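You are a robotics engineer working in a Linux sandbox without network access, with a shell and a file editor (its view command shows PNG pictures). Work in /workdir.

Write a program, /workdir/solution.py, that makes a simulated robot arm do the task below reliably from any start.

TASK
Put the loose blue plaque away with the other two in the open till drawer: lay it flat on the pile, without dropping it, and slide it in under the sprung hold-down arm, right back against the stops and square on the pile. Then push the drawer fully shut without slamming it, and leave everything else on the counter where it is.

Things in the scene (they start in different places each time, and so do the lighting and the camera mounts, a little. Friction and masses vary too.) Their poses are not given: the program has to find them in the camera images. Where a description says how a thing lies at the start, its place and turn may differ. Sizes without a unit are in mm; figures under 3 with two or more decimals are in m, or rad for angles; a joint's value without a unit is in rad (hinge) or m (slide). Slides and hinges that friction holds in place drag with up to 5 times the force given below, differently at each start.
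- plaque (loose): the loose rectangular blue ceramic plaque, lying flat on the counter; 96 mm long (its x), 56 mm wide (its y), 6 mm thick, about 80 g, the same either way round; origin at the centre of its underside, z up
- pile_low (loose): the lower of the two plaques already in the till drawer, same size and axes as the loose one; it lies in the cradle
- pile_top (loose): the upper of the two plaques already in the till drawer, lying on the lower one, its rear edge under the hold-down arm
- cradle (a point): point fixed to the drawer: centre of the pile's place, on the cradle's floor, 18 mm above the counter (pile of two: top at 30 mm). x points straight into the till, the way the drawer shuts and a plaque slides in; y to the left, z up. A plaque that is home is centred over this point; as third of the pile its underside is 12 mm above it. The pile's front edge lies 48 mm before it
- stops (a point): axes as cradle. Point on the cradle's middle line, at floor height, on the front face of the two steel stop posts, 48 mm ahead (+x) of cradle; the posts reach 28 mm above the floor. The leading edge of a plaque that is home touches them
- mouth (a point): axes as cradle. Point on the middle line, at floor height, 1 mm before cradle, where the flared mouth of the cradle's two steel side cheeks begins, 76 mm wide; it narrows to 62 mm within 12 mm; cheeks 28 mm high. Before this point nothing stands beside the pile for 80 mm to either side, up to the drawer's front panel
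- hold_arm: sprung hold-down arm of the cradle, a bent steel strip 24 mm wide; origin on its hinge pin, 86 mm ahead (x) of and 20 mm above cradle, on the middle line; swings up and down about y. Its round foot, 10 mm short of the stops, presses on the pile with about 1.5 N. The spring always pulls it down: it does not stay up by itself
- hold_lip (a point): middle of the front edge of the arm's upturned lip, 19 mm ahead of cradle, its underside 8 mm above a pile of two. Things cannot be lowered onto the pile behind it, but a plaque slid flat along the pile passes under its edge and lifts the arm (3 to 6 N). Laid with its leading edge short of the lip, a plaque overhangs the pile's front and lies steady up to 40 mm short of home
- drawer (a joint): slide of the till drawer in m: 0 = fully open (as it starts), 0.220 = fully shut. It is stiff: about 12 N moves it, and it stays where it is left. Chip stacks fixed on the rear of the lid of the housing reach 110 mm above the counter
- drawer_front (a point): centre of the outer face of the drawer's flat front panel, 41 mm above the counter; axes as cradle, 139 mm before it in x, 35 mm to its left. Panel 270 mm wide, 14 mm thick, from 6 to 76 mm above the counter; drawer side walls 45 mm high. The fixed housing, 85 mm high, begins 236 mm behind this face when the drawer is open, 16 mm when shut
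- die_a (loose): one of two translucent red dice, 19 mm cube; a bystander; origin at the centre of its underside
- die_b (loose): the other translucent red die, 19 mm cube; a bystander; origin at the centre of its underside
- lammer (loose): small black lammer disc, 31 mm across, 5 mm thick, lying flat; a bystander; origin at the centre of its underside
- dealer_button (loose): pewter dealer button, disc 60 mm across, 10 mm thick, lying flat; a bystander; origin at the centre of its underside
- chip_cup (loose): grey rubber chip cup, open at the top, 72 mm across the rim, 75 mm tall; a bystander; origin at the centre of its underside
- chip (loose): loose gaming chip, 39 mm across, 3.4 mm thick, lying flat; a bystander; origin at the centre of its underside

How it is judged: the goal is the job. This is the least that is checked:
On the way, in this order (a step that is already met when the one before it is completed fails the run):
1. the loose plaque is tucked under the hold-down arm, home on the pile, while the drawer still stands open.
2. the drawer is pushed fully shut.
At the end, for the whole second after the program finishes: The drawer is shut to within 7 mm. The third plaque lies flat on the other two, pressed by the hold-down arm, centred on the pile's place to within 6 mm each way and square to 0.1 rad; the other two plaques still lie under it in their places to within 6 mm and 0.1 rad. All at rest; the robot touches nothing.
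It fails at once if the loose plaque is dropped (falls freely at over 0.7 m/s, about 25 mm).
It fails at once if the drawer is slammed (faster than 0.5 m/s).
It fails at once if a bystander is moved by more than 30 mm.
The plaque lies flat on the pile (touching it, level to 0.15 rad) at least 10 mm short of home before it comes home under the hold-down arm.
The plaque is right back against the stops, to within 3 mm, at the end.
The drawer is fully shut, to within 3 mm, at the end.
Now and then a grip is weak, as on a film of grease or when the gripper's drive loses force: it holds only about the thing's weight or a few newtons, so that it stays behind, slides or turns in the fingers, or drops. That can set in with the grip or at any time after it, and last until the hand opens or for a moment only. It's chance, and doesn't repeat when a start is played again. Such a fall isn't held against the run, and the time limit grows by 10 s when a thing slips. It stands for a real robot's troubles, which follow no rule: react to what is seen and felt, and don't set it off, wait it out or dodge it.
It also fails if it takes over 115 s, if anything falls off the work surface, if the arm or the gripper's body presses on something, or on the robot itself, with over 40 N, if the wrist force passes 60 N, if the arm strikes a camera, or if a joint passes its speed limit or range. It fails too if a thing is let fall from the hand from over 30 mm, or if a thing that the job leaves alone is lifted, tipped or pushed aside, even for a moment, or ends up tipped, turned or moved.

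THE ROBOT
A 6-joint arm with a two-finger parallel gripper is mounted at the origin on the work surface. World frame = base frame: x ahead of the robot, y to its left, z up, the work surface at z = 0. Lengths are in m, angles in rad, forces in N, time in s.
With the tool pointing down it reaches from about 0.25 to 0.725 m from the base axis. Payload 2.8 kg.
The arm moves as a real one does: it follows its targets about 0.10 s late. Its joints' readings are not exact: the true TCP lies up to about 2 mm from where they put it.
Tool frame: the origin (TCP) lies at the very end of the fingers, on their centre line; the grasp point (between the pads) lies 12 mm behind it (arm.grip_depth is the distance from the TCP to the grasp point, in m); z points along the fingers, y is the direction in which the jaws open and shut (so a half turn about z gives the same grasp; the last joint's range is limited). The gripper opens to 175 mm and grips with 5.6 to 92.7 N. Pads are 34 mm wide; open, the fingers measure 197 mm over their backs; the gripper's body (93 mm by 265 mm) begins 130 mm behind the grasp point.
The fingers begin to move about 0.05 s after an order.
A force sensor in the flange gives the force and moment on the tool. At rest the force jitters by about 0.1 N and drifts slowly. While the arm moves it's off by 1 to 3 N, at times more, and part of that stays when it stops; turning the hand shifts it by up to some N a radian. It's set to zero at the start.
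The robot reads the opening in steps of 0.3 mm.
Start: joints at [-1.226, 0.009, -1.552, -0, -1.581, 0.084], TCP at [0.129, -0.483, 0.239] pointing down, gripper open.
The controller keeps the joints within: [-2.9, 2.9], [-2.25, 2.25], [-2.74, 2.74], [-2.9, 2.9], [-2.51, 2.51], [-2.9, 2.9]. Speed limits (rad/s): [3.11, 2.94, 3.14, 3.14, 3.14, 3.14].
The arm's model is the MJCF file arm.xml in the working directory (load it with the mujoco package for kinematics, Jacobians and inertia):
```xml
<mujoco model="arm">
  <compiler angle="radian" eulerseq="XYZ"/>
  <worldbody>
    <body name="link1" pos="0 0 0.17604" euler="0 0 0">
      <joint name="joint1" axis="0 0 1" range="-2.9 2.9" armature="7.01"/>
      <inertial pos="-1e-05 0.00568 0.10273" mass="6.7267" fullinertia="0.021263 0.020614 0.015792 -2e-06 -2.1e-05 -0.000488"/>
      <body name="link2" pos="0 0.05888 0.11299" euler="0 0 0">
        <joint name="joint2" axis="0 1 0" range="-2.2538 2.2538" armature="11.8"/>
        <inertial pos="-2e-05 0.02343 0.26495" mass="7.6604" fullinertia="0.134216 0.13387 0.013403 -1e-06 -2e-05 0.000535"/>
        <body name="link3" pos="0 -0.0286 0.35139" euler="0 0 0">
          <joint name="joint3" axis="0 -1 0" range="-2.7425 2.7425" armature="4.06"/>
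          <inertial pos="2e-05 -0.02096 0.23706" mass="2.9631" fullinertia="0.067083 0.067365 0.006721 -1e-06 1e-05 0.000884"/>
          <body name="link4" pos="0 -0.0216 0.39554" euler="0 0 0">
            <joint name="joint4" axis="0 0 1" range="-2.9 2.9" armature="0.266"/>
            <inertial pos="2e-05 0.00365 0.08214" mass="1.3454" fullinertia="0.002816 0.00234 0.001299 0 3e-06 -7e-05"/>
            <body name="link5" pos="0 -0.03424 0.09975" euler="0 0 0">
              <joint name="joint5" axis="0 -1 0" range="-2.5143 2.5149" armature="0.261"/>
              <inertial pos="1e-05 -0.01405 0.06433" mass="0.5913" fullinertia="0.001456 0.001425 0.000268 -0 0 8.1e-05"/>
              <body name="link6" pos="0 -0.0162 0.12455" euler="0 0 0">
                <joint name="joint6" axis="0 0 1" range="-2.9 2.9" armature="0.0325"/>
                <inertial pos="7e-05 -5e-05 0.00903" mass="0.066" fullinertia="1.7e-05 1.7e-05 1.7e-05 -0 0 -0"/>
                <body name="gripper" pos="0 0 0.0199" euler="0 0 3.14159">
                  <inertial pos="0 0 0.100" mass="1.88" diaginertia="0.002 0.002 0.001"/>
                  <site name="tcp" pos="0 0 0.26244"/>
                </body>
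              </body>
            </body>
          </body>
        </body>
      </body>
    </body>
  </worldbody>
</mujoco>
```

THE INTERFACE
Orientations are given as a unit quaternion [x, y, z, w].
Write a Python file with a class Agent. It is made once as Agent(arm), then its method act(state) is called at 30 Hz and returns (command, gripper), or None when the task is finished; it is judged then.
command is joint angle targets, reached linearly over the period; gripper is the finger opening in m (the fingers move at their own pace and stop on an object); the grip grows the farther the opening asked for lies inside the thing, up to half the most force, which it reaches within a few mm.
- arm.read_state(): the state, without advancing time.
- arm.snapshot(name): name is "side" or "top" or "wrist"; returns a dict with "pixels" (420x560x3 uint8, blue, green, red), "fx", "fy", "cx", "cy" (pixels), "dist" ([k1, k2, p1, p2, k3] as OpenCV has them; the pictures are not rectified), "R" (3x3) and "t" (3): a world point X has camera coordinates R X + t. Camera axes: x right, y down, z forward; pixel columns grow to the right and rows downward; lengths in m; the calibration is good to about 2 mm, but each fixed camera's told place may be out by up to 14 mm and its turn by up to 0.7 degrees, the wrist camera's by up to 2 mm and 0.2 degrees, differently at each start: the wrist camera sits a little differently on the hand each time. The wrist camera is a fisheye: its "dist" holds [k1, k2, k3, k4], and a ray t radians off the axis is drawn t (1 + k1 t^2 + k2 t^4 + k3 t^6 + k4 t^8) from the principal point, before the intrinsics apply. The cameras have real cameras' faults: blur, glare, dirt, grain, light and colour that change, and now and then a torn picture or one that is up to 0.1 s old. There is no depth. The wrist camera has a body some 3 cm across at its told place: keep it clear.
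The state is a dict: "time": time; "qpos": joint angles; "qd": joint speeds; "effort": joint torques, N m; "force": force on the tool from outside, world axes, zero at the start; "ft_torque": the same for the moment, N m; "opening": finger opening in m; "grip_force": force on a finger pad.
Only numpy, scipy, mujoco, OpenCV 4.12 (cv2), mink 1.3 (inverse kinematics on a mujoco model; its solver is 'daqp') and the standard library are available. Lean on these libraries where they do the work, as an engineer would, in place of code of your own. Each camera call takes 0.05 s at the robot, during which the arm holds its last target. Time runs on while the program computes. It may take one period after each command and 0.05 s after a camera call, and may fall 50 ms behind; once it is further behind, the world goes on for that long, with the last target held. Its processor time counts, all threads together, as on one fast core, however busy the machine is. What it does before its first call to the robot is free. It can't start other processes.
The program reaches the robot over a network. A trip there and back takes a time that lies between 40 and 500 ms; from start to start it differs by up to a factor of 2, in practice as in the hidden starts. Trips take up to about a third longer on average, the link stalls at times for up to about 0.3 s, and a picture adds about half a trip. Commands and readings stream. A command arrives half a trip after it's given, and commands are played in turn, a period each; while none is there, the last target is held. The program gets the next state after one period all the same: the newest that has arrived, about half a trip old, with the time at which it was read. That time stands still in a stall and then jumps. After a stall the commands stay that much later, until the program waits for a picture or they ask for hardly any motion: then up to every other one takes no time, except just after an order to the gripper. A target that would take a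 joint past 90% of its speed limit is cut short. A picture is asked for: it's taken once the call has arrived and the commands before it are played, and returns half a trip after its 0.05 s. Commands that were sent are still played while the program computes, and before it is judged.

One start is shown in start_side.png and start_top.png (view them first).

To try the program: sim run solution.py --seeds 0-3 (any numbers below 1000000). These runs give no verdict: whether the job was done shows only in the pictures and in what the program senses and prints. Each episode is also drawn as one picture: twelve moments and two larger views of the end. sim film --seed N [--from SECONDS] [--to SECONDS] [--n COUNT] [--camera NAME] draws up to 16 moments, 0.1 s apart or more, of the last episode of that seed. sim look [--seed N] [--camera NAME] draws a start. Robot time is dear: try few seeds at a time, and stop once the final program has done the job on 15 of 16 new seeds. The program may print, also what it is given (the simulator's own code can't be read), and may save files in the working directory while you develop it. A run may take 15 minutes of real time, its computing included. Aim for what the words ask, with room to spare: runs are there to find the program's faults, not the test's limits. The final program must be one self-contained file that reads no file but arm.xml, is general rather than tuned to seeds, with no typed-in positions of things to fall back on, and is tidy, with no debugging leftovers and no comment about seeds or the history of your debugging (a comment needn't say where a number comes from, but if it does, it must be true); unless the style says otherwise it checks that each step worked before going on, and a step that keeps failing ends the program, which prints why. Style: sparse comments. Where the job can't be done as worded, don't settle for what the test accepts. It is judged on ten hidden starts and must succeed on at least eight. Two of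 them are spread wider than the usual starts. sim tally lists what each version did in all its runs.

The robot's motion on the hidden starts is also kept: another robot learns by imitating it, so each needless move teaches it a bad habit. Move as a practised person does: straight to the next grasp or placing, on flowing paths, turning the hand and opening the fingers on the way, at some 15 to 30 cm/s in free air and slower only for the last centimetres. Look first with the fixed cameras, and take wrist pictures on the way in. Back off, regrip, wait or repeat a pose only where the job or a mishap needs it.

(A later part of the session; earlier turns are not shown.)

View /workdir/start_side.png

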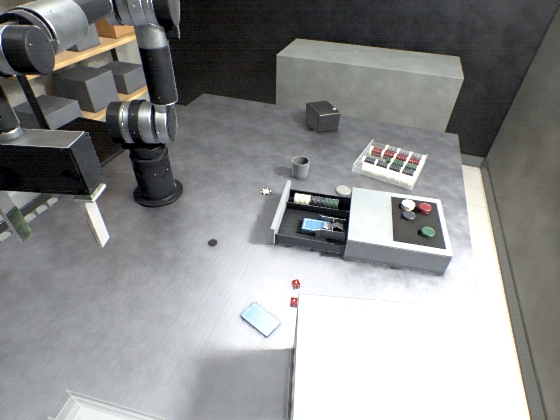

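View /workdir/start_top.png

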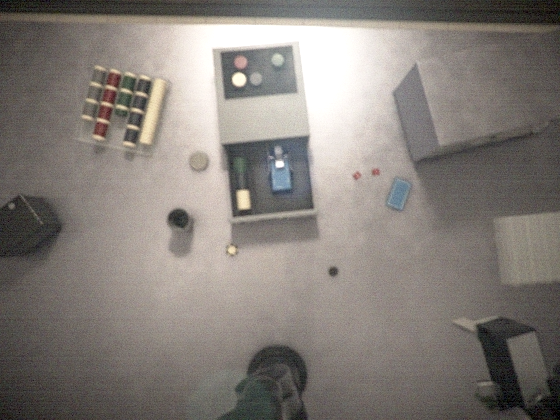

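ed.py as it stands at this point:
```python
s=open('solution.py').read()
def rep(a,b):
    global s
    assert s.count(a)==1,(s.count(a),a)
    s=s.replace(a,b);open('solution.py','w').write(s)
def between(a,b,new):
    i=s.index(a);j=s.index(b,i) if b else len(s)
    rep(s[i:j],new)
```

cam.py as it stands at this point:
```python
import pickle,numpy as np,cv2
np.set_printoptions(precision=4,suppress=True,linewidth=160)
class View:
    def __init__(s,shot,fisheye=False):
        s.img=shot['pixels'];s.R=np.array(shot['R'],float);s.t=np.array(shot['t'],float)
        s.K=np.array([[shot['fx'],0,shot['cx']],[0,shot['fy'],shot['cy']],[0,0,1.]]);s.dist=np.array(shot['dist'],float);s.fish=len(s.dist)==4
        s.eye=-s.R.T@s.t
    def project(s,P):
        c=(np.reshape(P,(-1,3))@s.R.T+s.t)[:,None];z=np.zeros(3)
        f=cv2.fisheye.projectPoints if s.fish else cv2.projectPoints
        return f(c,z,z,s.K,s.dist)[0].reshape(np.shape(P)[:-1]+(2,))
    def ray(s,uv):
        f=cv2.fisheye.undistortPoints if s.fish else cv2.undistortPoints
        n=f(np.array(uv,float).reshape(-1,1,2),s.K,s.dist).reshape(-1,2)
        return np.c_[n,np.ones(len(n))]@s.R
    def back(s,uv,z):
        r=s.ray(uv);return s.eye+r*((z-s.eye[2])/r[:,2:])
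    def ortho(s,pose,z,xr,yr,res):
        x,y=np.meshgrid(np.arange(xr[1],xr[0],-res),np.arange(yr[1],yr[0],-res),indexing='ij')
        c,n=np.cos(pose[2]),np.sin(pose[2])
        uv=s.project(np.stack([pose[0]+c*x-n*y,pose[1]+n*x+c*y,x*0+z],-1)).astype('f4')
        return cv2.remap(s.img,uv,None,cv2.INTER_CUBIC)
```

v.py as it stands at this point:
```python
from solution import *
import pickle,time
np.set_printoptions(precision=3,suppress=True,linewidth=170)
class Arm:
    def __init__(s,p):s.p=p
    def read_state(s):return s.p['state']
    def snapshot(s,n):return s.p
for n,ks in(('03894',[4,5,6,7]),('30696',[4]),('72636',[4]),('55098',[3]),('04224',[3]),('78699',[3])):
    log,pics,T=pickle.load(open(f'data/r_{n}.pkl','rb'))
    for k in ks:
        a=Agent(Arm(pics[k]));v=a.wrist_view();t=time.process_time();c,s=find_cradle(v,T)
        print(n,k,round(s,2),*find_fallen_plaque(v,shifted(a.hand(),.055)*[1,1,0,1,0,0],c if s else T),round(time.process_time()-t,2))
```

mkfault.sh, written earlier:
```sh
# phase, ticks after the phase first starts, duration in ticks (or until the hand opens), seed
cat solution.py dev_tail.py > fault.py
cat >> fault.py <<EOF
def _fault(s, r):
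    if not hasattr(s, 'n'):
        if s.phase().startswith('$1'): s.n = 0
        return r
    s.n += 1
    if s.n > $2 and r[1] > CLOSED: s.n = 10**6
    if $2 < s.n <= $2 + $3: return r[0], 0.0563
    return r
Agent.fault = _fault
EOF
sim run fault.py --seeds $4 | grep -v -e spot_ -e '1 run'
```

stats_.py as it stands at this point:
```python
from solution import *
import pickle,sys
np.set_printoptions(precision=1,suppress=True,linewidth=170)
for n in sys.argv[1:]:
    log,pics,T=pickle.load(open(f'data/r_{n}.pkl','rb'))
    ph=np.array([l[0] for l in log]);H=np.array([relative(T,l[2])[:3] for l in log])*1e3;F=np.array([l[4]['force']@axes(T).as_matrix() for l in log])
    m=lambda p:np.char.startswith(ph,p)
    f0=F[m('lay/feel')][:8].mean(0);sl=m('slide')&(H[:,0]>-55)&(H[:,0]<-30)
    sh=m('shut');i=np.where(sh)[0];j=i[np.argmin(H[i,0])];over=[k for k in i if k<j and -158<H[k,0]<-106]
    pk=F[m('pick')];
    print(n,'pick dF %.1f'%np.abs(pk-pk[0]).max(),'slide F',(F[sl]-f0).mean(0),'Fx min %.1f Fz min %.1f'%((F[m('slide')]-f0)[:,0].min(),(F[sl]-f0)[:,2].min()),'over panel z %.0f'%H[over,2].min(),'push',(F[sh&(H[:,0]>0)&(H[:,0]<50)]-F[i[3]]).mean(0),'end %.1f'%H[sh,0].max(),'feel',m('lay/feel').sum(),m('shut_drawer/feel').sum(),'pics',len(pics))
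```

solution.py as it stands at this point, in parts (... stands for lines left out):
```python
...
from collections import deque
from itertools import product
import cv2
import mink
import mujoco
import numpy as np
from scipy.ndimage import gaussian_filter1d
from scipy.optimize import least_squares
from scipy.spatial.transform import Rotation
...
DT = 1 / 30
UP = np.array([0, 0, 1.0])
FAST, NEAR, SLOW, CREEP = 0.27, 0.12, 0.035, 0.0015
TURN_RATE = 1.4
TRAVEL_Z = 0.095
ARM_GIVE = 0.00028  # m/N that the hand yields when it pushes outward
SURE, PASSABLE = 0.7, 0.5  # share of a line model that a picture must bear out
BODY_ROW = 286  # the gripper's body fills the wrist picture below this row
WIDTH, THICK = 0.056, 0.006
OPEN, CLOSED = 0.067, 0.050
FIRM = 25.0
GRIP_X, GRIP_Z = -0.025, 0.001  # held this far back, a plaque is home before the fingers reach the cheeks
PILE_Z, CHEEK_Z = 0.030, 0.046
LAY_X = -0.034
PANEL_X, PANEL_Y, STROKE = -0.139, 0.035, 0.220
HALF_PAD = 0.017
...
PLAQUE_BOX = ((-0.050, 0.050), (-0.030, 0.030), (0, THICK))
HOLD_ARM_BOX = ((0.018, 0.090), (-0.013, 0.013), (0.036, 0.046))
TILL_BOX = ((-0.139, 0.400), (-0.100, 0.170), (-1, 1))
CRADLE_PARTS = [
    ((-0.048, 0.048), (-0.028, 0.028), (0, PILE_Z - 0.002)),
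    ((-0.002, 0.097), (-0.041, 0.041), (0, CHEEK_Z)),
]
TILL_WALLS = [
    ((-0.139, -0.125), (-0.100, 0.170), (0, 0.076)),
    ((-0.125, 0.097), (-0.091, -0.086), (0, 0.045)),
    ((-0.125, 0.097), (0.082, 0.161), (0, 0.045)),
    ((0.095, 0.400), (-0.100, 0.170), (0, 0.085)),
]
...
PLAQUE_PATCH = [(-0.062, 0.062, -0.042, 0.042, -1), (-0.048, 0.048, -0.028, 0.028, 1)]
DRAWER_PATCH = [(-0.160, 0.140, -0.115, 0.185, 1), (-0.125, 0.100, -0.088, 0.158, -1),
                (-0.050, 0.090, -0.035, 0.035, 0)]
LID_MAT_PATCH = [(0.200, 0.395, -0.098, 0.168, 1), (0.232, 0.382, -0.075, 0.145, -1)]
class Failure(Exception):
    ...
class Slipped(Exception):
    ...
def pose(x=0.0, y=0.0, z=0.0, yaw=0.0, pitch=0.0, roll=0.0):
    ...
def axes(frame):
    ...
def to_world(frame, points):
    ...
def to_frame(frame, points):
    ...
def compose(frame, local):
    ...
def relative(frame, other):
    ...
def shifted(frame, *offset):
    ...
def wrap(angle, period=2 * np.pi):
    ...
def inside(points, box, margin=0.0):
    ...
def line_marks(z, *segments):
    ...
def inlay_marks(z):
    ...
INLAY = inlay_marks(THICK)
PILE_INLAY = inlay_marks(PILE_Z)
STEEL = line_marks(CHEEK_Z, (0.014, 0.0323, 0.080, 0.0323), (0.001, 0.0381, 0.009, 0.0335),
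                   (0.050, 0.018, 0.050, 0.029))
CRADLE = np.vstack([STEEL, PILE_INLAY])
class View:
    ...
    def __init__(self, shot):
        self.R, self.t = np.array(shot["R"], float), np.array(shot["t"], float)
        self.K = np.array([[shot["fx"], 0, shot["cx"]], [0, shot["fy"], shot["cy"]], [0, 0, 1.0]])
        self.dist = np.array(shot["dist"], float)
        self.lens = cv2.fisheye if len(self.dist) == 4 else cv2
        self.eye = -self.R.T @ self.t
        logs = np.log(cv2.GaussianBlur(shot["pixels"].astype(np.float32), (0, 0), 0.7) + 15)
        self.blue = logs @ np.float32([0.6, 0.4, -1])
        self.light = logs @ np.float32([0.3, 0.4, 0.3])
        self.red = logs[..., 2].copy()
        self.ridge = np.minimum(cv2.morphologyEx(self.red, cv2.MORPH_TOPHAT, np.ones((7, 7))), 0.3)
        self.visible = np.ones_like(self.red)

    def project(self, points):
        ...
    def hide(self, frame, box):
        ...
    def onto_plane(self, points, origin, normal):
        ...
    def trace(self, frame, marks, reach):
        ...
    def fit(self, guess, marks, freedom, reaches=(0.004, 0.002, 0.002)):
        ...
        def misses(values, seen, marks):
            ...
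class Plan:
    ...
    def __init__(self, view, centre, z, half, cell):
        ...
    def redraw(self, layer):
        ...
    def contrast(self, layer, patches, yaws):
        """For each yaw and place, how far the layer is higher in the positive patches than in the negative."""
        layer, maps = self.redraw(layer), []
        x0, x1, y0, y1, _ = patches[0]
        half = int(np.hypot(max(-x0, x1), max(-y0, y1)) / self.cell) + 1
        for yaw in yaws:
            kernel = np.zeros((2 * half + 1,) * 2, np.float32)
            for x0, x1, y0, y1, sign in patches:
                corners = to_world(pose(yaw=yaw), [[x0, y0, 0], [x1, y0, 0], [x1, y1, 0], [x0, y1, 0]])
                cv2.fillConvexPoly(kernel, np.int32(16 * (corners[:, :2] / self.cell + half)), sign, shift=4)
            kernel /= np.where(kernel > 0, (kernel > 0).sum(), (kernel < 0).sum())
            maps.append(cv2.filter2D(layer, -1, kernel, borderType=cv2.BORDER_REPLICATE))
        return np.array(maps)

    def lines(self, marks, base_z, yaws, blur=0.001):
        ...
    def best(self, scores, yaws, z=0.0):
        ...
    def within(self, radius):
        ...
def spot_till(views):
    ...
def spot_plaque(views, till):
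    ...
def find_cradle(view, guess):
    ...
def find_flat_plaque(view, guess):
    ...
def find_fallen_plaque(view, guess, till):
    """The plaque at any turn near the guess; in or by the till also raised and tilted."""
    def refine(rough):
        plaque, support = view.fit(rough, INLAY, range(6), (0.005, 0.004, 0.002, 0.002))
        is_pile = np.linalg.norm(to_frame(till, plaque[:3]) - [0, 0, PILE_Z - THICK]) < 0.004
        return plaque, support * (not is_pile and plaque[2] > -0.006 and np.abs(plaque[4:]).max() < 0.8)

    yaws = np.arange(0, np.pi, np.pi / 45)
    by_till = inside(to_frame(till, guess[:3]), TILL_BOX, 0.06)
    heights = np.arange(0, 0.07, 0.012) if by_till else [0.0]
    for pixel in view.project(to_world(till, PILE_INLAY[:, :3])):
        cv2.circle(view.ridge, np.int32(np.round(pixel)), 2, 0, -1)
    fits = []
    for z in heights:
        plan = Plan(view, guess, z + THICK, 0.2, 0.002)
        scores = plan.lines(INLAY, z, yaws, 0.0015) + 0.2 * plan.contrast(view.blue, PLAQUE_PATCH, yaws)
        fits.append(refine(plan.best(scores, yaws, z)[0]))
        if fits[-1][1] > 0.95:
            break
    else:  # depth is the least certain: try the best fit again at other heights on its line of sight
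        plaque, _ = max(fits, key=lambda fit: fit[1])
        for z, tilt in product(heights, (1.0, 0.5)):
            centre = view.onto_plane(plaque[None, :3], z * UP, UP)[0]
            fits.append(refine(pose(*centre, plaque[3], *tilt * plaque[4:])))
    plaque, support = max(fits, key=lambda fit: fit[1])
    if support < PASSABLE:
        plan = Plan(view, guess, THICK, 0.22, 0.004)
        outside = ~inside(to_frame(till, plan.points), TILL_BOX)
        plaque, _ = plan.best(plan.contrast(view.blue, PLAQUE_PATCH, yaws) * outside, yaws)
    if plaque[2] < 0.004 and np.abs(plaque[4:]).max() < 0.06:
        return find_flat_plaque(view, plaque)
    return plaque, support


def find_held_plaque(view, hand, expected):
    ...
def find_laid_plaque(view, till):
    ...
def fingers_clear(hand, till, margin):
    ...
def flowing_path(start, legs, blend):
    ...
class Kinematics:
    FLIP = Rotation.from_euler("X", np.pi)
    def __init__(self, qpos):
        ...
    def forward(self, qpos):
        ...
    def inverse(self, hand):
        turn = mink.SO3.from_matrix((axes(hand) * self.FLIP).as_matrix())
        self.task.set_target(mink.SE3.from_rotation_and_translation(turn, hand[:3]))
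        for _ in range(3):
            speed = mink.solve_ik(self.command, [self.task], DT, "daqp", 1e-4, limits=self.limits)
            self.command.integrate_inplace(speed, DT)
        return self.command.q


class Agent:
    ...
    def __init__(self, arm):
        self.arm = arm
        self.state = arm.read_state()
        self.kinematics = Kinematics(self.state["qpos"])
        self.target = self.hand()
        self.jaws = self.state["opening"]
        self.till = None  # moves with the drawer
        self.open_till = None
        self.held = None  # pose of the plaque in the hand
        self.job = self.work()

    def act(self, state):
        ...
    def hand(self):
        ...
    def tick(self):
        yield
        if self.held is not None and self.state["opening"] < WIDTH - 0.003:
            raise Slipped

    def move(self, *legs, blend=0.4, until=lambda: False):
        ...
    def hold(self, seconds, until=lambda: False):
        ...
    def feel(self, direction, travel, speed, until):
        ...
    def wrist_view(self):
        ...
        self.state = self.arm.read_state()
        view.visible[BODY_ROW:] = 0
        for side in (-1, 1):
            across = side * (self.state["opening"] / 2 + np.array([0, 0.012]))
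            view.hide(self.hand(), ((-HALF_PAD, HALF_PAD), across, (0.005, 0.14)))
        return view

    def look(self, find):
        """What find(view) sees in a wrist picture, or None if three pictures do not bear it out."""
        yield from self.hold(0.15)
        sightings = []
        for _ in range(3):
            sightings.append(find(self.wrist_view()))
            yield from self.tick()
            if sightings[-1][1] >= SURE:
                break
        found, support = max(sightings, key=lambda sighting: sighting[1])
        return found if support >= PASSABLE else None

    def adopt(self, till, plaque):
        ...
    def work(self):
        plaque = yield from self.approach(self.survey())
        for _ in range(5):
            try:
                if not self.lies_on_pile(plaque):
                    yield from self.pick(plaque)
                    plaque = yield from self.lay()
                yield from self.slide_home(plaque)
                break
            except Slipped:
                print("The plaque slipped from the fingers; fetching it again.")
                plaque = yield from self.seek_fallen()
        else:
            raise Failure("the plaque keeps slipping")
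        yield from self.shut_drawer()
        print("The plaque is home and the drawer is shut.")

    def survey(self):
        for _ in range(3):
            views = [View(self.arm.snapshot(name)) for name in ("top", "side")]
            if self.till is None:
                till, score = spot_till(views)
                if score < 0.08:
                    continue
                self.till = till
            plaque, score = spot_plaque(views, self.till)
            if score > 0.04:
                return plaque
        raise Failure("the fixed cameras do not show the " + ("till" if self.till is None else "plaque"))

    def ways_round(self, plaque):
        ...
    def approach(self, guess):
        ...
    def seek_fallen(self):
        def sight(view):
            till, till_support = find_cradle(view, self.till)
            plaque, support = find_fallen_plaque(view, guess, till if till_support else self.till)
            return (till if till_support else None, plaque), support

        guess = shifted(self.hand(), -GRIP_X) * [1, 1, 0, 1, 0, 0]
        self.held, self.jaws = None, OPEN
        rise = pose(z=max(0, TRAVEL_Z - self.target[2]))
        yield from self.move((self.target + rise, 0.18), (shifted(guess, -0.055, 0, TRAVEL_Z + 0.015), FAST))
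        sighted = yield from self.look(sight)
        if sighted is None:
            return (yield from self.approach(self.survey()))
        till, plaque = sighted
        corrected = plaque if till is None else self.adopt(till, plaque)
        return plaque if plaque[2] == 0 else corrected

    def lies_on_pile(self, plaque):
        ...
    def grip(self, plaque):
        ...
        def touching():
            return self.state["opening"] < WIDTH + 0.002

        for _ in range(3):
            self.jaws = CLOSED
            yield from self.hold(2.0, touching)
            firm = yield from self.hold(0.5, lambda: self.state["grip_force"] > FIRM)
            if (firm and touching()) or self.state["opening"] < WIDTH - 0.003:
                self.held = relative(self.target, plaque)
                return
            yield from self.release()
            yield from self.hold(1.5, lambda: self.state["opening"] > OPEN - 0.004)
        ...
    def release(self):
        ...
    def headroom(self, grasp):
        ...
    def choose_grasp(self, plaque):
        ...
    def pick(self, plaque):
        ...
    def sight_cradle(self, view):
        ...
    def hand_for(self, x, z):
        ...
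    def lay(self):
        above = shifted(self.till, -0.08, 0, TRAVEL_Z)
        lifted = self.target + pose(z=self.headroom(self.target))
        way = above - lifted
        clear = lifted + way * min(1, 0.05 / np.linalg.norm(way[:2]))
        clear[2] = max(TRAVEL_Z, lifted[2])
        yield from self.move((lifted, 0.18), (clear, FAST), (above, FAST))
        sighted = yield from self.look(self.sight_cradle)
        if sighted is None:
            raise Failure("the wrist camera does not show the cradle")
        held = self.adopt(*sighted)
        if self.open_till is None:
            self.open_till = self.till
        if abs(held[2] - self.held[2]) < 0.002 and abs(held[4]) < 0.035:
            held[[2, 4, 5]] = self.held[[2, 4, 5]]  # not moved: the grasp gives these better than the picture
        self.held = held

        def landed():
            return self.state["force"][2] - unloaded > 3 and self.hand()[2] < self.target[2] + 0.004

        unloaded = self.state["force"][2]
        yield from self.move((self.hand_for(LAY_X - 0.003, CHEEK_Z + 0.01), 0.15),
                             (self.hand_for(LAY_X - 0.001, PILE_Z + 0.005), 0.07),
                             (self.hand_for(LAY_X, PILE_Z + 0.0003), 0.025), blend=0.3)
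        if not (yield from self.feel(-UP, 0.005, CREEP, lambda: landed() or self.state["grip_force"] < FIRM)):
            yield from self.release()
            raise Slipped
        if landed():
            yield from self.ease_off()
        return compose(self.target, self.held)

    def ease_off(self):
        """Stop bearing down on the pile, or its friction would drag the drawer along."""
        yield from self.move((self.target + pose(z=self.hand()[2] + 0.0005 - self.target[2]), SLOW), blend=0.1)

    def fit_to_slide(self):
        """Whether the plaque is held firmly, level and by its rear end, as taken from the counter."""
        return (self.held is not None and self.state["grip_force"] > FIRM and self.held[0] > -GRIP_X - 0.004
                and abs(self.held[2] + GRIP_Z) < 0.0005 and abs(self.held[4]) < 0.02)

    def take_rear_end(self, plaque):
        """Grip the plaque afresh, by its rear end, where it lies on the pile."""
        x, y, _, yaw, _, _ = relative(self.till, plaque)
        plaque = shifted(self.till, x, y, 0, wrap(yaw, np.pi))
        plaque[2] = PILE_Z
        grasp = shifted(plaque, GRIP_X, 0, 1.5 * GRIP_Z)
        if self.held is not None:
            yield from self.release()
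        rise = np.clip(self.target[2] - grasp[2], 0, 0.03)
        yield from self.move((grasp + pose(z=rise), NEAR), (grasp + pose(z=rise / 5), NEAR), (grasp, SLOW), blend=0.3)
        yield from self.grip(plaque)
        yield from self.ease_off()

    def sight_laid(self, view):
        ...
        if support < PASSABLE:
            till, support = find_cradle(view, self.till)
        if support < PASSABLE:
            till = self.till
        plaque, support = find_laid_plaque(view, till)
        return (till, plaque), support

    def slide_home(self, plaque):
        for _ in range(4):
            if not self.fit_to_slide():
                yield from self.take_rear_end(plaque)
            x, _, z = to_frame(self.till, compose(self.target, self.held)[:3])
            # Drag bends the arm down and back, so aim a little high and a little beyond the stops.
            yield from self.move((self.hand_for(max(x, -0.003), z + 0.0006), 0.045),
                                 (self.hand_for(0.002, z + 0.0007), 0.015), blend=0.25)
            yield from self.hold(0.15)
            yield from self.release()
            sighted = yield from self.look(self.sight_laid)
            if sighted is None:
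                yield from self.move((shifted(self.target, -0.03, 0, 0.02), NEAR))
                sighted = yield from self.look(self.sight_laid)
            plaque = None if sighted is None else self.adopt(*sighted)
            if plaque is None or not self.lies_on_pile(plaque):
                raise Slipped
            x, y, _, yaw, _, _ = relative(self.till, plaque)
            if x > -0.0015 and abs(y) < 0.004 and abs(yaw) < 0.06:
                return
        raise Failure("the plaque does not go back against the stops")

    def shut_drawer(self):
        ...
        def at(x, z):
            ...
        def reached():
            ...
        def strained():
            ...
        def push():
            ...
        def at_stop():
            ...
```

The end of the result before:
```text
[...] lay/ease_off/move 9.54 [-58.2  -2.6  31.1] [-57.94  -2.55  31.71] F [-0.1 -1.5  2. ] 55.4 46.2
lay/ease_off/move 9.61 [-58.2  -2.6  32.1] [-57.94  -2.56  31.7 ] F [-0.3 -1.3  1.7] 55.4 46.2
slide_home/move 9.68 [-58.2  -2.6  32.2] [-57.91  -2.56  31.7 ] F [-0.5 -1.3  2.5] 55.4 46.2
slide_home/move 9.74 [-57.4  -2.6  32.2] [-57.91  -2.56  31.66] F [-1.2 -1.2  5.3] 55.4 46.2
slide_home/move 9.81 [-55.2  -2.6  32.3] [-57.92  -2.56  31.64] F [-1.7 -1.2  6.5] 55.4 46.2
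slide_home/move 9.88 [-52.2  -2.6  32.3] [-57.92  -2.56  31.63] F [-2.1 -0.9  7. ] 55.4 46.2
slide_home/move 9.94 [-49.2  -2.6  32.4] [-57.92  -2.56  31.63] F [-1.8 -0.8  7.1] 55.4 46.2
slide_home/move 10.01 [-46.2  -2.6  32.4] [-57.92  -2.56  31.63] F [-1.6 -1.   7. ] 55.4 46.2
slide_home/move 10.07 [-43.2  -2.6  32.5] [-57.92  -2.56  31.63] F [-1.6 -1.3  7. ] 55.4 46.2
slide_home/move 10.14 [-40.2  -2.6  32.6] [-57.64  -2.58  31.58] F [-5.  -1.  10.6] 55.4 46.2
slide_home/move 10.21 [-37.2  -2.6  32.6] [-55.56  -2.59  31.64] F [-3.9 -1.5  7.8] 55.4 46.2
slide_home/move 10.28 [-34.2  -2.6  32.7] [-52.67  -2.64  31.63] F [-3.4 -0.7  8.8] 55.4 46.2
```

```bash
cd /workdir; python - <<'E'
from ed import rep,between
rep("        self.job = self.work()","        self.slackened = False  # the grip has been weak since it was taken\n        self.job = self.work()")
rep('''        if self.held is not None and self.state["opening"] < WIDTH - 0.003:
            raise Slipped
''','''        if self.held is not None:
            self.slackened |= self.state["grip_force"] < FIRM
            if self.state["opening"] < WIDTH - 0.003:
                raise Slipped
''')
rep("                self.held = relative(self.target, plaque)\n","                self.held, self.slackened = relative(self.target, plaque), False\n")
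between("\n        def landed():","    def ease_off",'''        yield from self.set_down()

    def set_down(self):
        def landed():
            load = self.state["force"][2] - unloaded
            return load > 10 or (load > 3 and self.hand()[2] < self.target[2] + 0.0016)

        def lies_loose():
            return self.state["grip_force"] < FIRM and self.target[2] < resting[2]

        unloaded = self.state["force"][2]
        resting = self.hand_for(LAY_X, PILE_Z + 0.0003)
        # After a slack grip the plaque may hang lower, so the feeling starts higher.
        yield from self.move((self.hand_for(LAY_X - 0.003, CHEEK_Z + 0.01), 0.15),
                             (self.hand_for(LAY_X - 0.001, PILE_Z + 0.005), 0.07), (resting, 0.025), blend=0.3,
                             until=lambda: self.slackened and self.target[2] < resting[2] + 0.004)
        if not (yield from self.feel(-UP, self.target[2] - resting[2] + 0.005, CREEP, lambda: landed() or lies_loose())):
            yield from self.release()
            raise Slipped
        if landed():
            yield from self.ease_off()

''')
rep('''(self.held is not None and self.state["grip_force"] > FIRM and self.held[0]''','''(not self.slackened and self.held[0]''')
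between("    def slide_home","            x, _, z = to_frame",'''    def let_go_and_check(self):
        yield from self.release()
        sighted = yield from self.look(self.sight_laid)
        if sighted is None:
            yield from self.move((shifted(self.till, -0.07, 0, PILE_Z + 0.025), NEAR))
            sighted = yield from self.look(self.sight_laid)
        plaque = None if sighted is None else self.adopt(*sighted)
        if plaque is None or not self.lies_on_pile(plaque):
            raise Slipped
        return plaque

    def slide_home(self, plaque):
        if self.held is not None and not self.fit_to_slide():
            plaque = yield from self.let_go_and_check()
        for _ in range(4):
            if self.held is None:
                yield from self.take_rear_end(plaque)
''')
between('''            yield from self.release()
            sighted = yield from self.look(self.sight_laid)''',"            x, y, _, yaw, _, _ = relative(self.till, plaque)\n            if x >","            plaque = yield from self.let_go_and_check()\n")
rep("plaque = yield from self.lay()","yield from self.lay()")
E
cat solution.py dev_tail.py > dev.py; sim run dev.py --seeds 25 | grep -v spot_; sh mkfault.sh lay/set_down 8 100 6; sh mkfault.sh lay/set_down 12 1 2;  sh mkfault.sh lay/look 0 12 11
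```

```text
seed 25: ran (26.33 s, 0.8 s of it while the program computed)
  peaks (forces smoothed over 0.04 s; joint_speed as a share of its limit): {'wrist_N': 24.94, 'joint_speed': 0.26}
  printed:
    5.7 find_flat_plaque [372.3 360.6  -0.  984.5   0.    0. ] 1.0
    The plaque slipped from the fingers; fetching it again.
    9.8 find_cradle [ 655.8 -107.     0.  -200.     0.     0. ] 0.0
    9.8 find_flat_plaque [ 368.6  324.1   -0.  1123.6    0.     0. ] 1.0
    9.8 find_fallen_plaque [ 368.6  324.1   -0.  1123.6    0.     0. ] 1.0
    14.9 find_held_plaque [24.   1.7 -2.  -7.4  4.5 -0. ] 1.0
    14.9 find_cradle [ 612.8 -151.6    0.2  -41.     0.     0. ] 0.99
    19.2 find_laid_plaque [ 0.1 -0.6 30.8 -0.1  0.   0. ] 1.0
    The plaque is home and the drawer is shut.
    data/r_10495.pkl
seed 25 drawn, picture: /workdir/pics/film_40_25.png
1 run
seed 6: ran (32.56 s, 5.34 s of it while the program computed)
  peaks (forces smoothed over 0.04 s; joint_speed as a share of its limit): {'wrist_N': 10.8, 'joint_speed': 0.35}
  printed:
    4.5 find_flat_plaque [ 533.1 -384.3    0.    -2.6    0.     0. ] 1.0
    8.9 find_held_plaque [25.   0.1  0.4  7.   4.5  0. ] 1.0
    8.9 find_cradle [ 601.6 -109.1    0.9  -37.7    0.     0. ] 0.97
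    11.8 find_laid_plaque [11.3 -0.8 22.5 10.7  0.   0. ] 0.19
    12.5 find_laid_plaque [11.1 -0.8 22.7 10.5  0.   0. ] 0.19
    13.3 find_laid_plaque [11.2 -0.8 22.6 12.3  0.   0. ] 0.19
    14.8 find_laid_plaque [11.4 -0.8 23.4  7.9  0.   0. ] 0.19
    15.6 find_laid_plaque [11.6 -0.8 23.3 14.4  0.   0. ] 0.19
    16.4 find_laid_plaque [11.5 -0.8 22.9 11.4  0.   0. ] 0.19
    The plaque slipped from the fingers; fetching it again.
    18.1 find_cradle [ 601.4 -109.1    1.3  -38.4    0.     0. ] 1.0
    18.1 find_flat_plaque [775.9  32.5   0.   40.    0.    0. ] 0.0
    18.1 find_fallen_plaque [775.9  32.5   0.   40.    0.    0. ] 0.0
    20.4 find_cradle [ 601.6 -109.1    1.3  -38.8    0.     0. ] 1.0
    20.4 find_flat_plaque [774.9  55.    0.   40.    0.    0. ] 0.0
    20.4 find_fallen_plaque [774.9  55.    0.   40.    0.    0. ] 0.0
    22.4 find_cradle [ 601.7 -109.1    1.2  -38.6    0.     0. ] 0.99
    22.4 find_flat_plaque [764.4  54.5   0.  214.5   0.    0. ] 0.0
    22.4 find_fallen_plaque [764.4  54.5   0.  214.5   0.    0. ] 0.0
    29.0 find_flat_plaque [665.8 334.8   0.  832.7   0.    0. ] 0.0
    29.9 find_flat_plaque [ 680.8  329.8    0.  1650.8    0.     0. ] 0.0
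    30.7 find_flat_plaque [ 674.2  332.2    0.  1745.3    0.     0. ] 0.0
    Giving up: the wrist camera does not show the plaque.
    data/r_50269.pkl
seed 6 drawn, picture: /workdir/pics/film_41_6.png
seed 2: ran (22.86 s, 0.61 s of it while the program computed)
  peaks (forces smoothed over 0.04 s; joint_speed as a share of its limit): {'wrist_N': 24.75, 'joint_speed': 0.3}
  printed:
    3.7 find_flat_plaque [ 403.  -429.2   -0.  1335.9    0.     0. ] 1.0
    8.3 find_held_plaque [24.5 -0.1 -1.4 -4.6  2.2  0. ] 1.0
    8.3 find_cradle [ 562.9   46.4   -0.6 -125.7    0.     0. ] 0.99
    12.4 find_laid_plaque [-33.8  -0.4  30.   -0.1   0.    0. ] 1.0
    15.6 find_laid_plaque [-0.  -0.4 30.  -1.2  0.   0. ] 1.0
    The plaque is home and the drawer is shut.
    data/r_96620.pkl
seed 2 drawn, picture: /workdir/pics/film_42_2.png
seed 11: ran (32.65 s, 2.3 s of it while the program computed)
  peaks (forces smoothed over 0.04 s; joint_speed as a share of its limit): {'wrist_N': 21.47, 'joint_speed': 0.34}
  printed:
    5.8 find_flat_plaque [391.7 434.9  -0.  684.7   0.    0. ] 1.0
    10.8 find_held_plaque [24.1 -0.3 -2.8  2.9 24.4 -0. ] 1.0
    10.8 find_cradle [ 611.8 -131.3   -1.8 -144.4    0.     0. ] 0.99
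    The plaque slipped from the fingers; fetching it again.
    13.1 find_cradle [ 611.9 -131.5   -1.6 -145.4    0.     0. ] 1.0
    13.1 find_fallen_plaque [ 542.6 -127.4   22.9  -11.8 -247.1  -30.9] 0.76
    19.3 find_held_plaque [-0.1 -0.4 -3.4 -0.9 -3.2  0. ] 1.0
    19.3 find_cradle [ 611.9 -131.4   -1.8 -143.4    0.     0. ] 0.97
    22.2 find_laid_plaque [-33.4  -0.9  30.5  -1.6   0.    0. ] 1.0
    25.6 find_laid_plaque [-0.  -0.8 30.4 -3.2  0.   0. ] 1.0
    The plaque is home and the drawer is shut.
    data/r_03894.pkl
seed 11 drawn, picture: /workdir/pics/film_43_11.png
```

```bash
cd /workdir; python stats_.py 10495 96620 03894; cat > v.py <<'E'
from cam import *
log,pics,T=pickle.load(open(f'data/r_50269.pkl','rb'))
cv2.imwrite('pics/a.png',np.hstack([cv2.resize(pics[k]['pixels'][20:300,210:410],None,fx=2.7,fy=2.7,interpolation=cv2.INTER_CUBIC) for k in (4,7,10)]))
E
python v.py
```

View /workdir/pics/a.png

```text
10495 pick dF 3.2 slide F [nan nan nan] Fx min nan Fz min nan over panel z 95 push [-13.    9.9  -0.2] end 65.1 feel 0 26 pics 6
96620 pick dF 2.2 slide F [nan nan nan] Fx min nan Fz min nan over panel z 95 push [-12.2   0.4   0.3] end 65.8 feel 0 30 pics 6
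03894 pick dF 2.9 slide F [nan nan nan] Fx min nan Fz min nan over panel z 95 push [-10.2  -0.2  -0.1] end 66.0 feel 0 25 pics 8
/workdir/stats_.py:8: RuntimeWarning: Mean of empty slice.
  f0=F[m('lay/feel')][:8].mean(0);sl=m('slide')&(H[:,0]>-55)&(H[:,0]<-30)
numpy/_core/_methods.py:136: RuntimeWarning: invalid value encountered in divide
  ret = um.true_divide(
```

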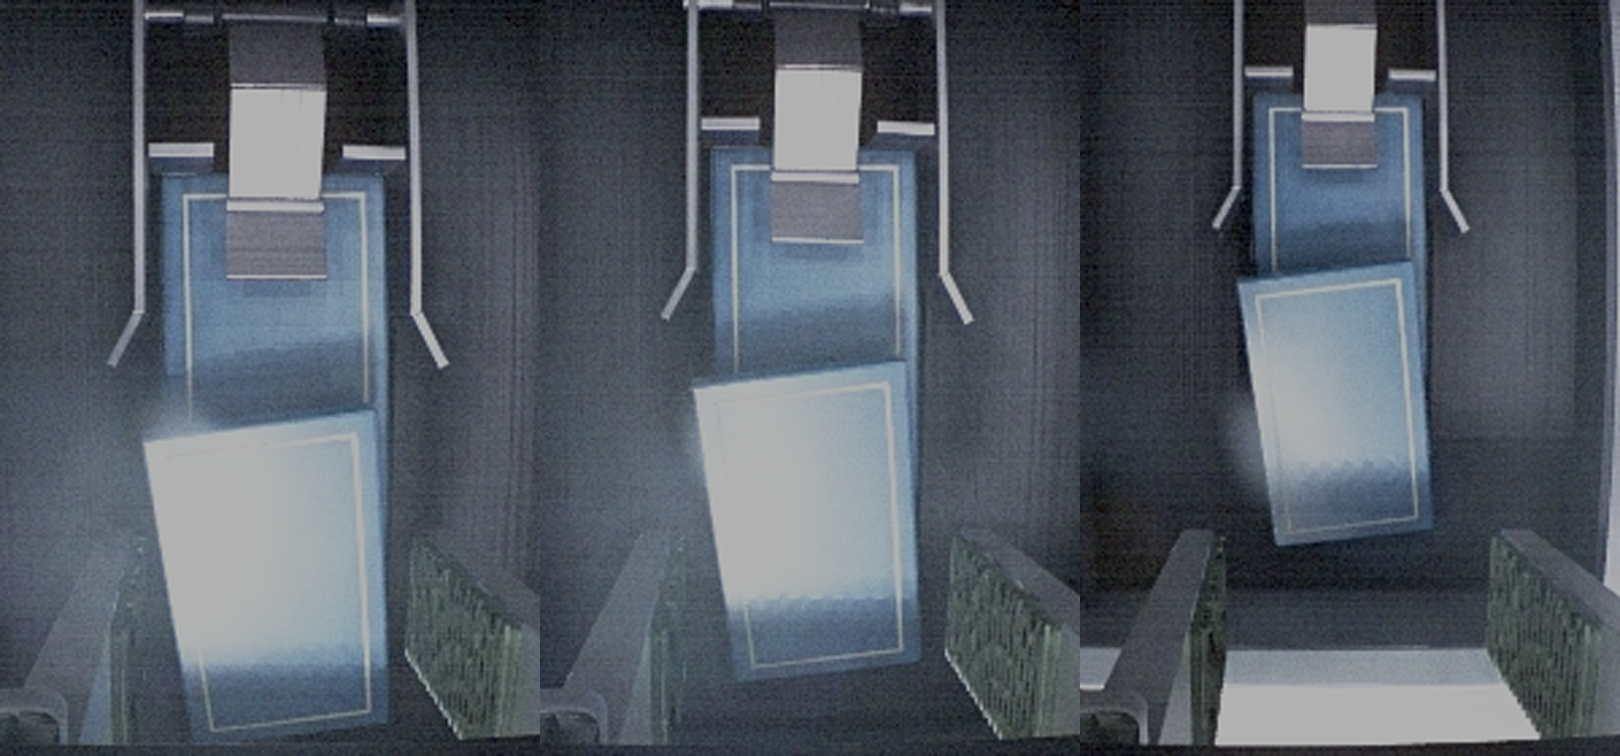

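```bash
cd /workdir; python - <<'E'
from ed import rep,between
rep('''    for pixel in view.project(to_world(till, PILE_INLAY[:, :3])):
        cv2.circle(view.ridge, np.int32(np.round(pixel)), 2, 0, -1)
''','''    view.ridge = 3 * np.minimum(view.ridge, 0.1)  # a tilted plaque may glare, which leaves its inlay faint
    for pixel in view.project(to_world(till, CRADLE[:, :3])):
        cv2.circle(view.ridge, np.int32(np.round(pixel)), 2, 0, -1)
''')
rep("if three pictures do","if two pictures do")
rep('''        for _ in range(3):
            sightings''','''        for _ in range(2):
            sightings''')
rep("shifted(self.till, -0.07, 0, PILE_Z + 0.025), NEAR))","shifted(self.till, -0.09, 0, TRAVEL_Z), 0.18))")
between("        rise = pose(z=max(0, TRAVEL","            return (yield from self.approach",'''        for x, y in ((-0.055, 0.0), (-0.01, -0.07)):
            rise = pose(z=max(0, TRAVEL_Z - self.target[2]))
            yield from self.move((self.target + rise, 0.18), (shifted(guess, x, y, TRAVEL_Z + 0.015), FAST))
            sighted = yield from self.look(sight)
            if sighted is not None:
                break
        else:
''')
E
cat > v.py <<'E'
from solution import *
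import pickle,time
np.set_printoptions(precision=3,suppress=True,linewidth=170)
class Arm:
    def __init__(s,p):s.p=p
    def read_state(s):return s.p['state']
    def snapshot(s,n):return s.p
for n,ks in(('50269',[7,10,11,12]),('03894',[4]),('30696',[4]),('72636',[4]),('55098',[3]),('04224',[3]),('78699',[3]),('10495',[3])):
    log,pics,T=pickle.load(open(f'data/r_{n}.pkl','rb'))
    for k in ks:
        a=Agent(Arm(pics[k]));v=a.wrist_view();t=time.process_time();c,s=find_cradle(v,T)
        print(n,k,round(s,2),*find_fallen_plaque(v,shifted(a.hand(),.055)*[1,1,0,1,0,0],c if s else T),round(time.process_time()-t,2))
E
python v.py; sed -i 's#lay/feel#lay/set_down/feel#g' stats_.py; python stats_.py 10495 96620 03894
```

```text
50269 7 0.99 [ 0.759 -0.231  0.     3.007  0.     0.   ] 0.5 1.24
50269 10 1.0 [0.471 0.028 0.    1.531 0.    0.   ] 0.0 1.4
50269 11 1.0 [0.775 0.055 0.    0.04  0.    0.   ] 0.0 1.37
50269 12 0.99 [0.764 0.055 0.    0.215 0.    0.   ] 0.0 1.39
03894 4 0.99 [ 0.543 -0.127  0.024 -0.01  -0.249 -0.038] 0.7625 1.43
30696 4 1.0 [0.547 0.082 0.021 2.984 0.238 0.001] 0.971830985915493 0.25
72636 4 0.99 [ 0.509  0.021  0.015  3.062 -0.01   0.135] 1.0 0.43
55098 3 0.78 [ 0.494  0.226 -0.     0.643  0.     0.   ] 1.0 0.31
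04224 3 0.0 [ 0.495  0.274  0.    -0.034  0.     0.   ] 1.0 0.3
78699 3 0.0 [ 0.412 -0.215 -0.     1.233  0.     0.   ] 1.0 0.3
10495 3 0.0 [ 0.369  0.324 -0.     1.123  0.     0.   ] 1.0 0.3
10495 pick dF 3.2 slide F [-5.8 -0.3 11.8] Fx min -10.2 Fz min 9.6 over panel z 95 push [-13.    9.9  -0.2] end 65.1 feel 20 26 pics 6
96620 pick dF 2.2 slide F [-1.8 -0.3 -1.5] Fx min -8.6 Fz min -2.3 over panel z 95 push [-12.2   0.4   0.3] end 65.8 feel 67 30 pics 6
03894 pick dF 2.9 slide F [-0.5  0.4  2.2] Fx min -6.8 Fz min -1.3 over panel z 95 push [-10.2  -0.2  -0.1] end 66.0 feel 21 25 pics 8
```

```bash
cd /workdir; cat > v2.py <<'E'
exec(open('v.py').read().split('for n,ks')[0])
log,pics,T=pickle.load(open(f'data/r_50269.pkl','rb'))
a=Agent(Arm(pics[10]));v=a.wrist_view()
f=v.fit
def g(r,*x):
    o=f(r,*x);print(relative(T,r),relative(T,o[0]),o[1]);return o
v.fit=g
find_fallen_plaque(v,shifted(a.hand(),.055)*[1,1,0,1,0,0],T)
print()
for x in(-.055,-.06,-.065): g(shifted(T,x,0,.026,.11,-.3),INLAY,range(6),(.005,.004,.002,.002))
cv2.imwrite('pics/a.png',cv2.resize(v.ridge*v.visible*800,None,fx=2,fy=2))
E
python v2.py
```

View /workdir/pics/a.png

```text
[0.122 0.017 0.    1.504 0.    0.   ] [ 0.088  0.017  0.096  1.196  0.648 -0.338] 0.16666666666666666
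[0.116 0.011 0.012 1.504 0.    0.   ] [ 0.084  0.014  0.11   1.817 -0.6   -0.724] 0.4166666666666667
[0.112 0.013 0.024 1.504 0.    0.   ] [ 0.096  0.017  0.075  1.361  0.473 -0.383] 0.5
[0.12  0.013 0.036 1.643 0.    0.   ] [0.12  0.013 0.036 1.643 0.    0.   ] 0.0
[0.114 0.025 0.048 1.574 0.    0.   ] [0.114 0.025 0.048 1.574 0.    0.   ] 0.0
[0.115 0.107 0.06  1.643 0.    0.   ] [ 0.102  0.165  0.12   1.224  0.441 -0.258] 0.0
[ 0.131  0.015  0.     1.361  0.473 -0.383] [ 0.131  0.015  0.     1.361  0.473 -0.383] 0.0
[ 0.131  0.015  0.     1.361  0.236 -0.191] [ 0.104  0.048  0.078  1.236  0.617 -0.464] 0.0
[ 0.125  0.015  0.012  1.361  0.473 -0.383] [ 0.094  0.016  0.082  1.206  0.61  -0.403] 0.16666666666666666
[ 0.125  0.015  0.012  1.361  0.236 -0.191] [ 0.125  0.015  0.012  1.361  0.236 -0.191] 0.0
[ 0.12   0.015  0.024  1.361  0.473 -0.383] [ 0.077  0.02   0.129  1.08   0.81  -0.657] 0.16666666666666666
[ 0.12   0.015  0.024  1.361  0.236 -0.191] [ 0.12   0.015  0.024  1.361  0.236 -0.191] 0.0
[ 0.114  0.016  0.036  1.361  0.473 -0.383] [ 0.1    0.018  0.067  1.21   0.601 -0.506] 0.16666666666666666
[ 0.114  0.016  0.036  1.361  0.236 -0.191] [ 0.114  0.016  0.036  1.361  0.236 -0.191] 0.0
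[ 0.108  0.016  0.048  1.361  0.473 -0.383] [ 0.078  0.016  0.122  1.183  0.698 -0.379] 0.25
[ 0.108  0.016  0.048  1.361  0.236 -0.191] [ 0.067  0.031  0.164  1.287  0.271 -0.325] 0.08333333333333333
[ 0.103  0.016  0.06   1.361  0.473 -0.383] [ 0.078  0.018  0.123  1.147  0.74  -0.454] 0.25
[ 0.103  0.016  0.06   1.361  0.236 -0.191] [ 0.05   0.039  0.204  1.328  0.309 -0.378] 0.16666666666666666

[-0.055  0.     0.026  0.11  -0.3   -0.   ] [-0.058 -0.001  0.027  0.136 -0.295 -0.029] 0.675
[-0.06  -0.     0.026  0.11  -0.3   -0.   ] [-0.058 -0.001  0.027  0.136 -0.297 -0.031] 0.675
[-0.065 -0.     0.026  0.11  -0.3   -0.   ] [-0.062 -0.     0.04   0.081  0.107 -0.12 ] 0.6625
[ WARN:0@1.788] global loadsave.cpp:1063 imwrite_ Unsupported depth image for selected encoder is fallbacked to CV_8U.
```

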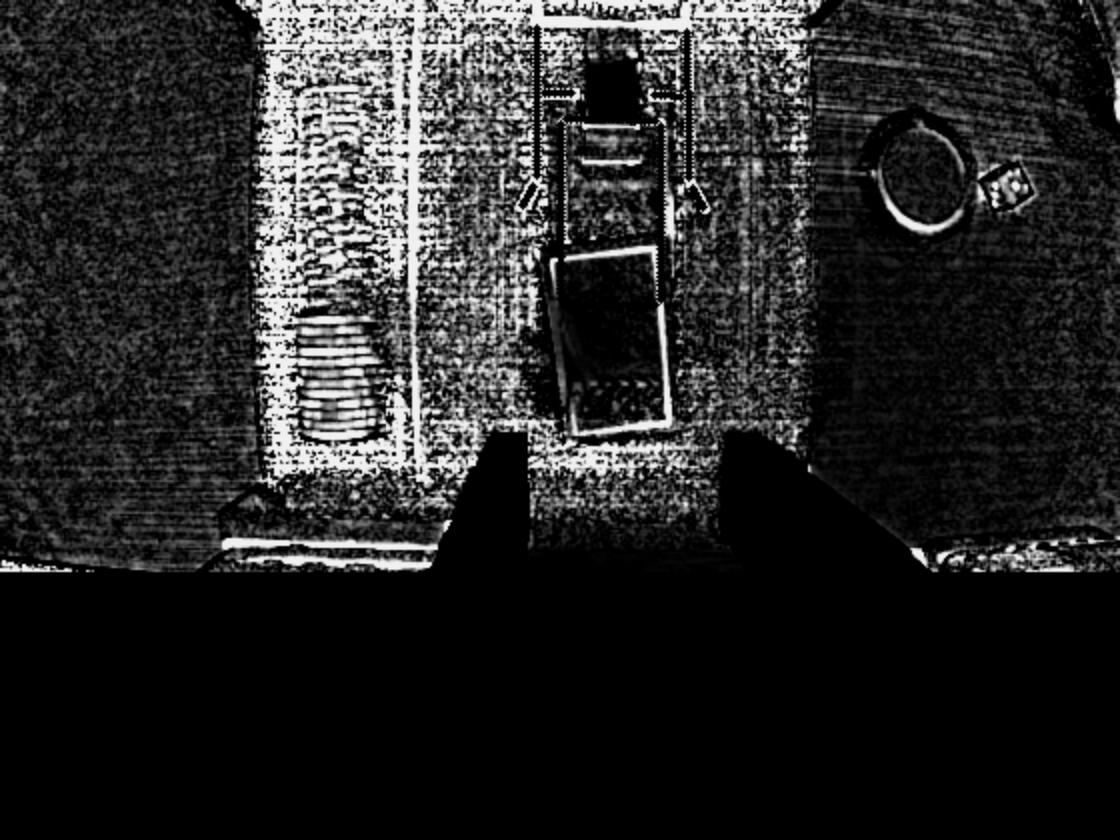

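```bash
cd /workdir; python - <<'E'
from ed import rep,between
rep("self.visible = np.ones_like(self.red)","self.visible = np.pad(np.ones_like(self.red[1:-1, 1:-1]), 1)")
rep('''    view.ridge = 3 * np.minimum(view.ridge, 0.1)  # a tilted plaque may glare, which leaves its inlay faint
''','''    # Glare leaves a tilted plaque's inlay faint: count faint lines fully, but not the grain of dark places.
    view.ridge = 3 * np.minimum(view.ridge * np.exp(view.light - view.light.max()), 0.06)
''')
rep('''        layer, maps = self.redraw(layer), []
''','''        layer, maps = self.redraw(layer), []
        in_sight = self.redraw(self.view.visible)
''')
rep('''borderType=cv2.BORDER_REPLICATE))
        return np.array(maps)''','''borderType=cv2.BORDER_REPLICATE))
        return np.array(maps) * in_sight''')
rep("not is_pile and plaque[2] > -0.006 and np.abs(plaque[4:]).max() < 0.8","not is_pile and -0.006 < plaque[2] < 0.09 and np.hypot(*plaque[4:]) < 0.8")
rep("def look(self, find):","def look(self, find, needed=PASSABLE):")
rep("found if support >= PASSABLE else None","found if support >= needed else None")
rep("for x, y in ((-0.055, 0.0), (-0.01, -0.07)):","for x, y, needed in ((-0.055, 0.0, SURE), (-0.03, -0.08, PASSABLE)):")
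rep("self.look(sight)","self.look(sight, needed)")
rep("if score > 0.04:","if score > 0.05:")
E
python v.py; sh mkfault.sh lay/set_down 8 100 6;  sh mkfault.sh lay/set_down 3 100 24
```

```text
50269 7 0.99 [ 0.616 -0.006  0.065  0.026  0.233  0.3  ] 0.525 1.36
50269 10 1.0 [ 0.544 -0.108  0.027  0.098 -0.295 -0.031] 0.675 1.28
50269 11 1.0 [ 0.544 -0.108  0.028  0.098 -0.296 -0.02 ] 0.65 1.31
50269 12 0.99 [ 0.544 -0.108  0.028  0.098 -0.298 -0.023] 0.65 1.37
03894 4 0.99 [ 0.543 -0.127  0.024 -0.01  -0.249 -0.038] 0.7625 1.41
30696 4 1.0 [0.547 0.082 0.021 2.984 0.238 0.001] 0.971830985915493 0.22
72636 4 0.99 [ 0.509  0.021  0.015  3.062 -0.01   0.135] 1.0 0.4
55098 3 0.79 [ 0.494  0.226 -0.     0.643  0.     0.   ] 1.0 0.3
04224 3 0.0 [ 0.495  0.274  0.    -0.034  0.     0.   ] 1.0 0.29
78699 3 0.0 [ 0.412 -0.215 -0.     1.233  0.     0.   ] 1.0 0.29
10495 3 0.0 [ 0.369  0.324 -0.     1.123  0.     0.   ] 1.0 0.28
seed 6: ran (38.83 s, 2.39 s of it while the program computed)
  peaks (forces smoothed over 0.04 s; joint_speed as a share of its limit): {'wrist_N': 28.04, 'joint_speed': 0.36}
  printed:
    4.5 find_flat_plaque [ 533.1 -384.3    0.    -2.2    0.     0. ] 1.0
    9.0 find_held_plaque [25.1  0.1  0.4  6.9  4.6 -0. ] 1.0
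    9.0 find_cradle [ 601.7 -109.1    1.   -37.5    0.     0. ] 0.97
    11.8 find_laid_plaque [11.1 -0.8 23.2  8.1  0.   0. ] 0.19
    12.5 find_laid_plaque [11.2 -0.8 22.6  9.2  0.   0. ] 0.19
    14.3 find_laid_plaque [12.  -0.8 23.   6.8  0.   0. ] 0.19
    15.1 find_laid_plaque [12.  -0.7 23.5  8.1  0.   0. ] 0.19
    The plaque slipped from the fingers; fetching it again.
    16.6 find_cradle [ 601.5 -109.1    1.6  -38.6    0.     0. ] 1.0
    16.6 find_fallen_plaque [ 544.6 -108.8   27.5  103.2 -295.8  -28.3] 0.75
    23.4 find_held_plaque [12.4  0.5  0.1  4.9 -5.   0. ] 1.0
    23.4 find_cradle [ 601.7 -109.1    0.9  -38.3    0.     0. ] 0.99
    27.7 find_laid_plaque [-34.   -1.2  30.    1.7   0.    0. ] 1.0
    31.4 find_laid_plaque [ 0.  -0.4 29.5 -5.4  0.   0. ] 1.0
    The plaque is home and the drawer is shut.
    data/r_50269.pkl
seed 6 drawn, picture: /workdir/pics/film_44_6.png
seed 24: ran (36.67 s, 1.57 s of it while the program computed)
  peaks (forces smoothed over 0.04 s; joint_speed as a share of its limit): {'wrist_N': 21.31, 'joint_speed': 0.32}
  printed:
    3.7 find_flat_plaque [ 525.8 -400.9   -0.  2281.7    0.     0. ] 1.0
    The plaque slipped from the fingers; fetching it again.
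    7.2 find_cradle [ 639.8  -79.     0.  -100.     0.     0. ] 0.0
    7.2 find_flat_plaque [ 526.4 -399.7   -0.  2284.3    0.     0. ] 1.0
    7.2 find_fallen_plaque [ 526.4 -399.7   -0.  2284.3    0.     0. ] 1.0
    11.8 find_held_plaque [24.6  2.  -1.6 -7.6  9.8  0. ] 0.97
    11.8 find_cradle [620.4 -25.2  -0.6   0.7   0.    0. ] 0.99
    14.1 find_laid_plaque [10.4  0.9 24.9 -1.   0.   0. ] 0.31
    14.6 find_laid_plaque [-0.7  0.9 24.5 -2.1  0.   0. ] 0.23
    16.0 find_laid_plaque [-0.9  0.8 24.7 -2.3  0.   0. ] 0.23
    16.5 find_laid_plaque [-0.3  0.7 23.2 -1.9  0.   0. ] 0.23
    The plaque slipped from the fingers; fetching it again.
    17.6 find_cradle [620.6 -25.4  -0.5   0.6   0.    0. ] 0.98
    17.6 find_fallen_plaque [ 557.5  -22.5   24.9  333.2 -244.4  -85.6] 1.0
    22.9 find_held_plaque [-0.7  1.6 -0.9  4.1  0.8 -0. ] 1.0
    22.9 find_cradle [620.4 -25.1  -0.7   0.9   0.    0. ] 0.99
    26.8 find_laid_plaque [-34.1   0.5  31.   -1.3   0.    0. ] 1.0
    30.1 find_laid_plaque [-0.1  2.1 29.7 -5.6  0.   0. ] 1.0
    The plaque is home and the drawer is shut.
    data/r_42047.pkl
seed 24 drawn, picture: /workdir/pics/film_45_24.png
```

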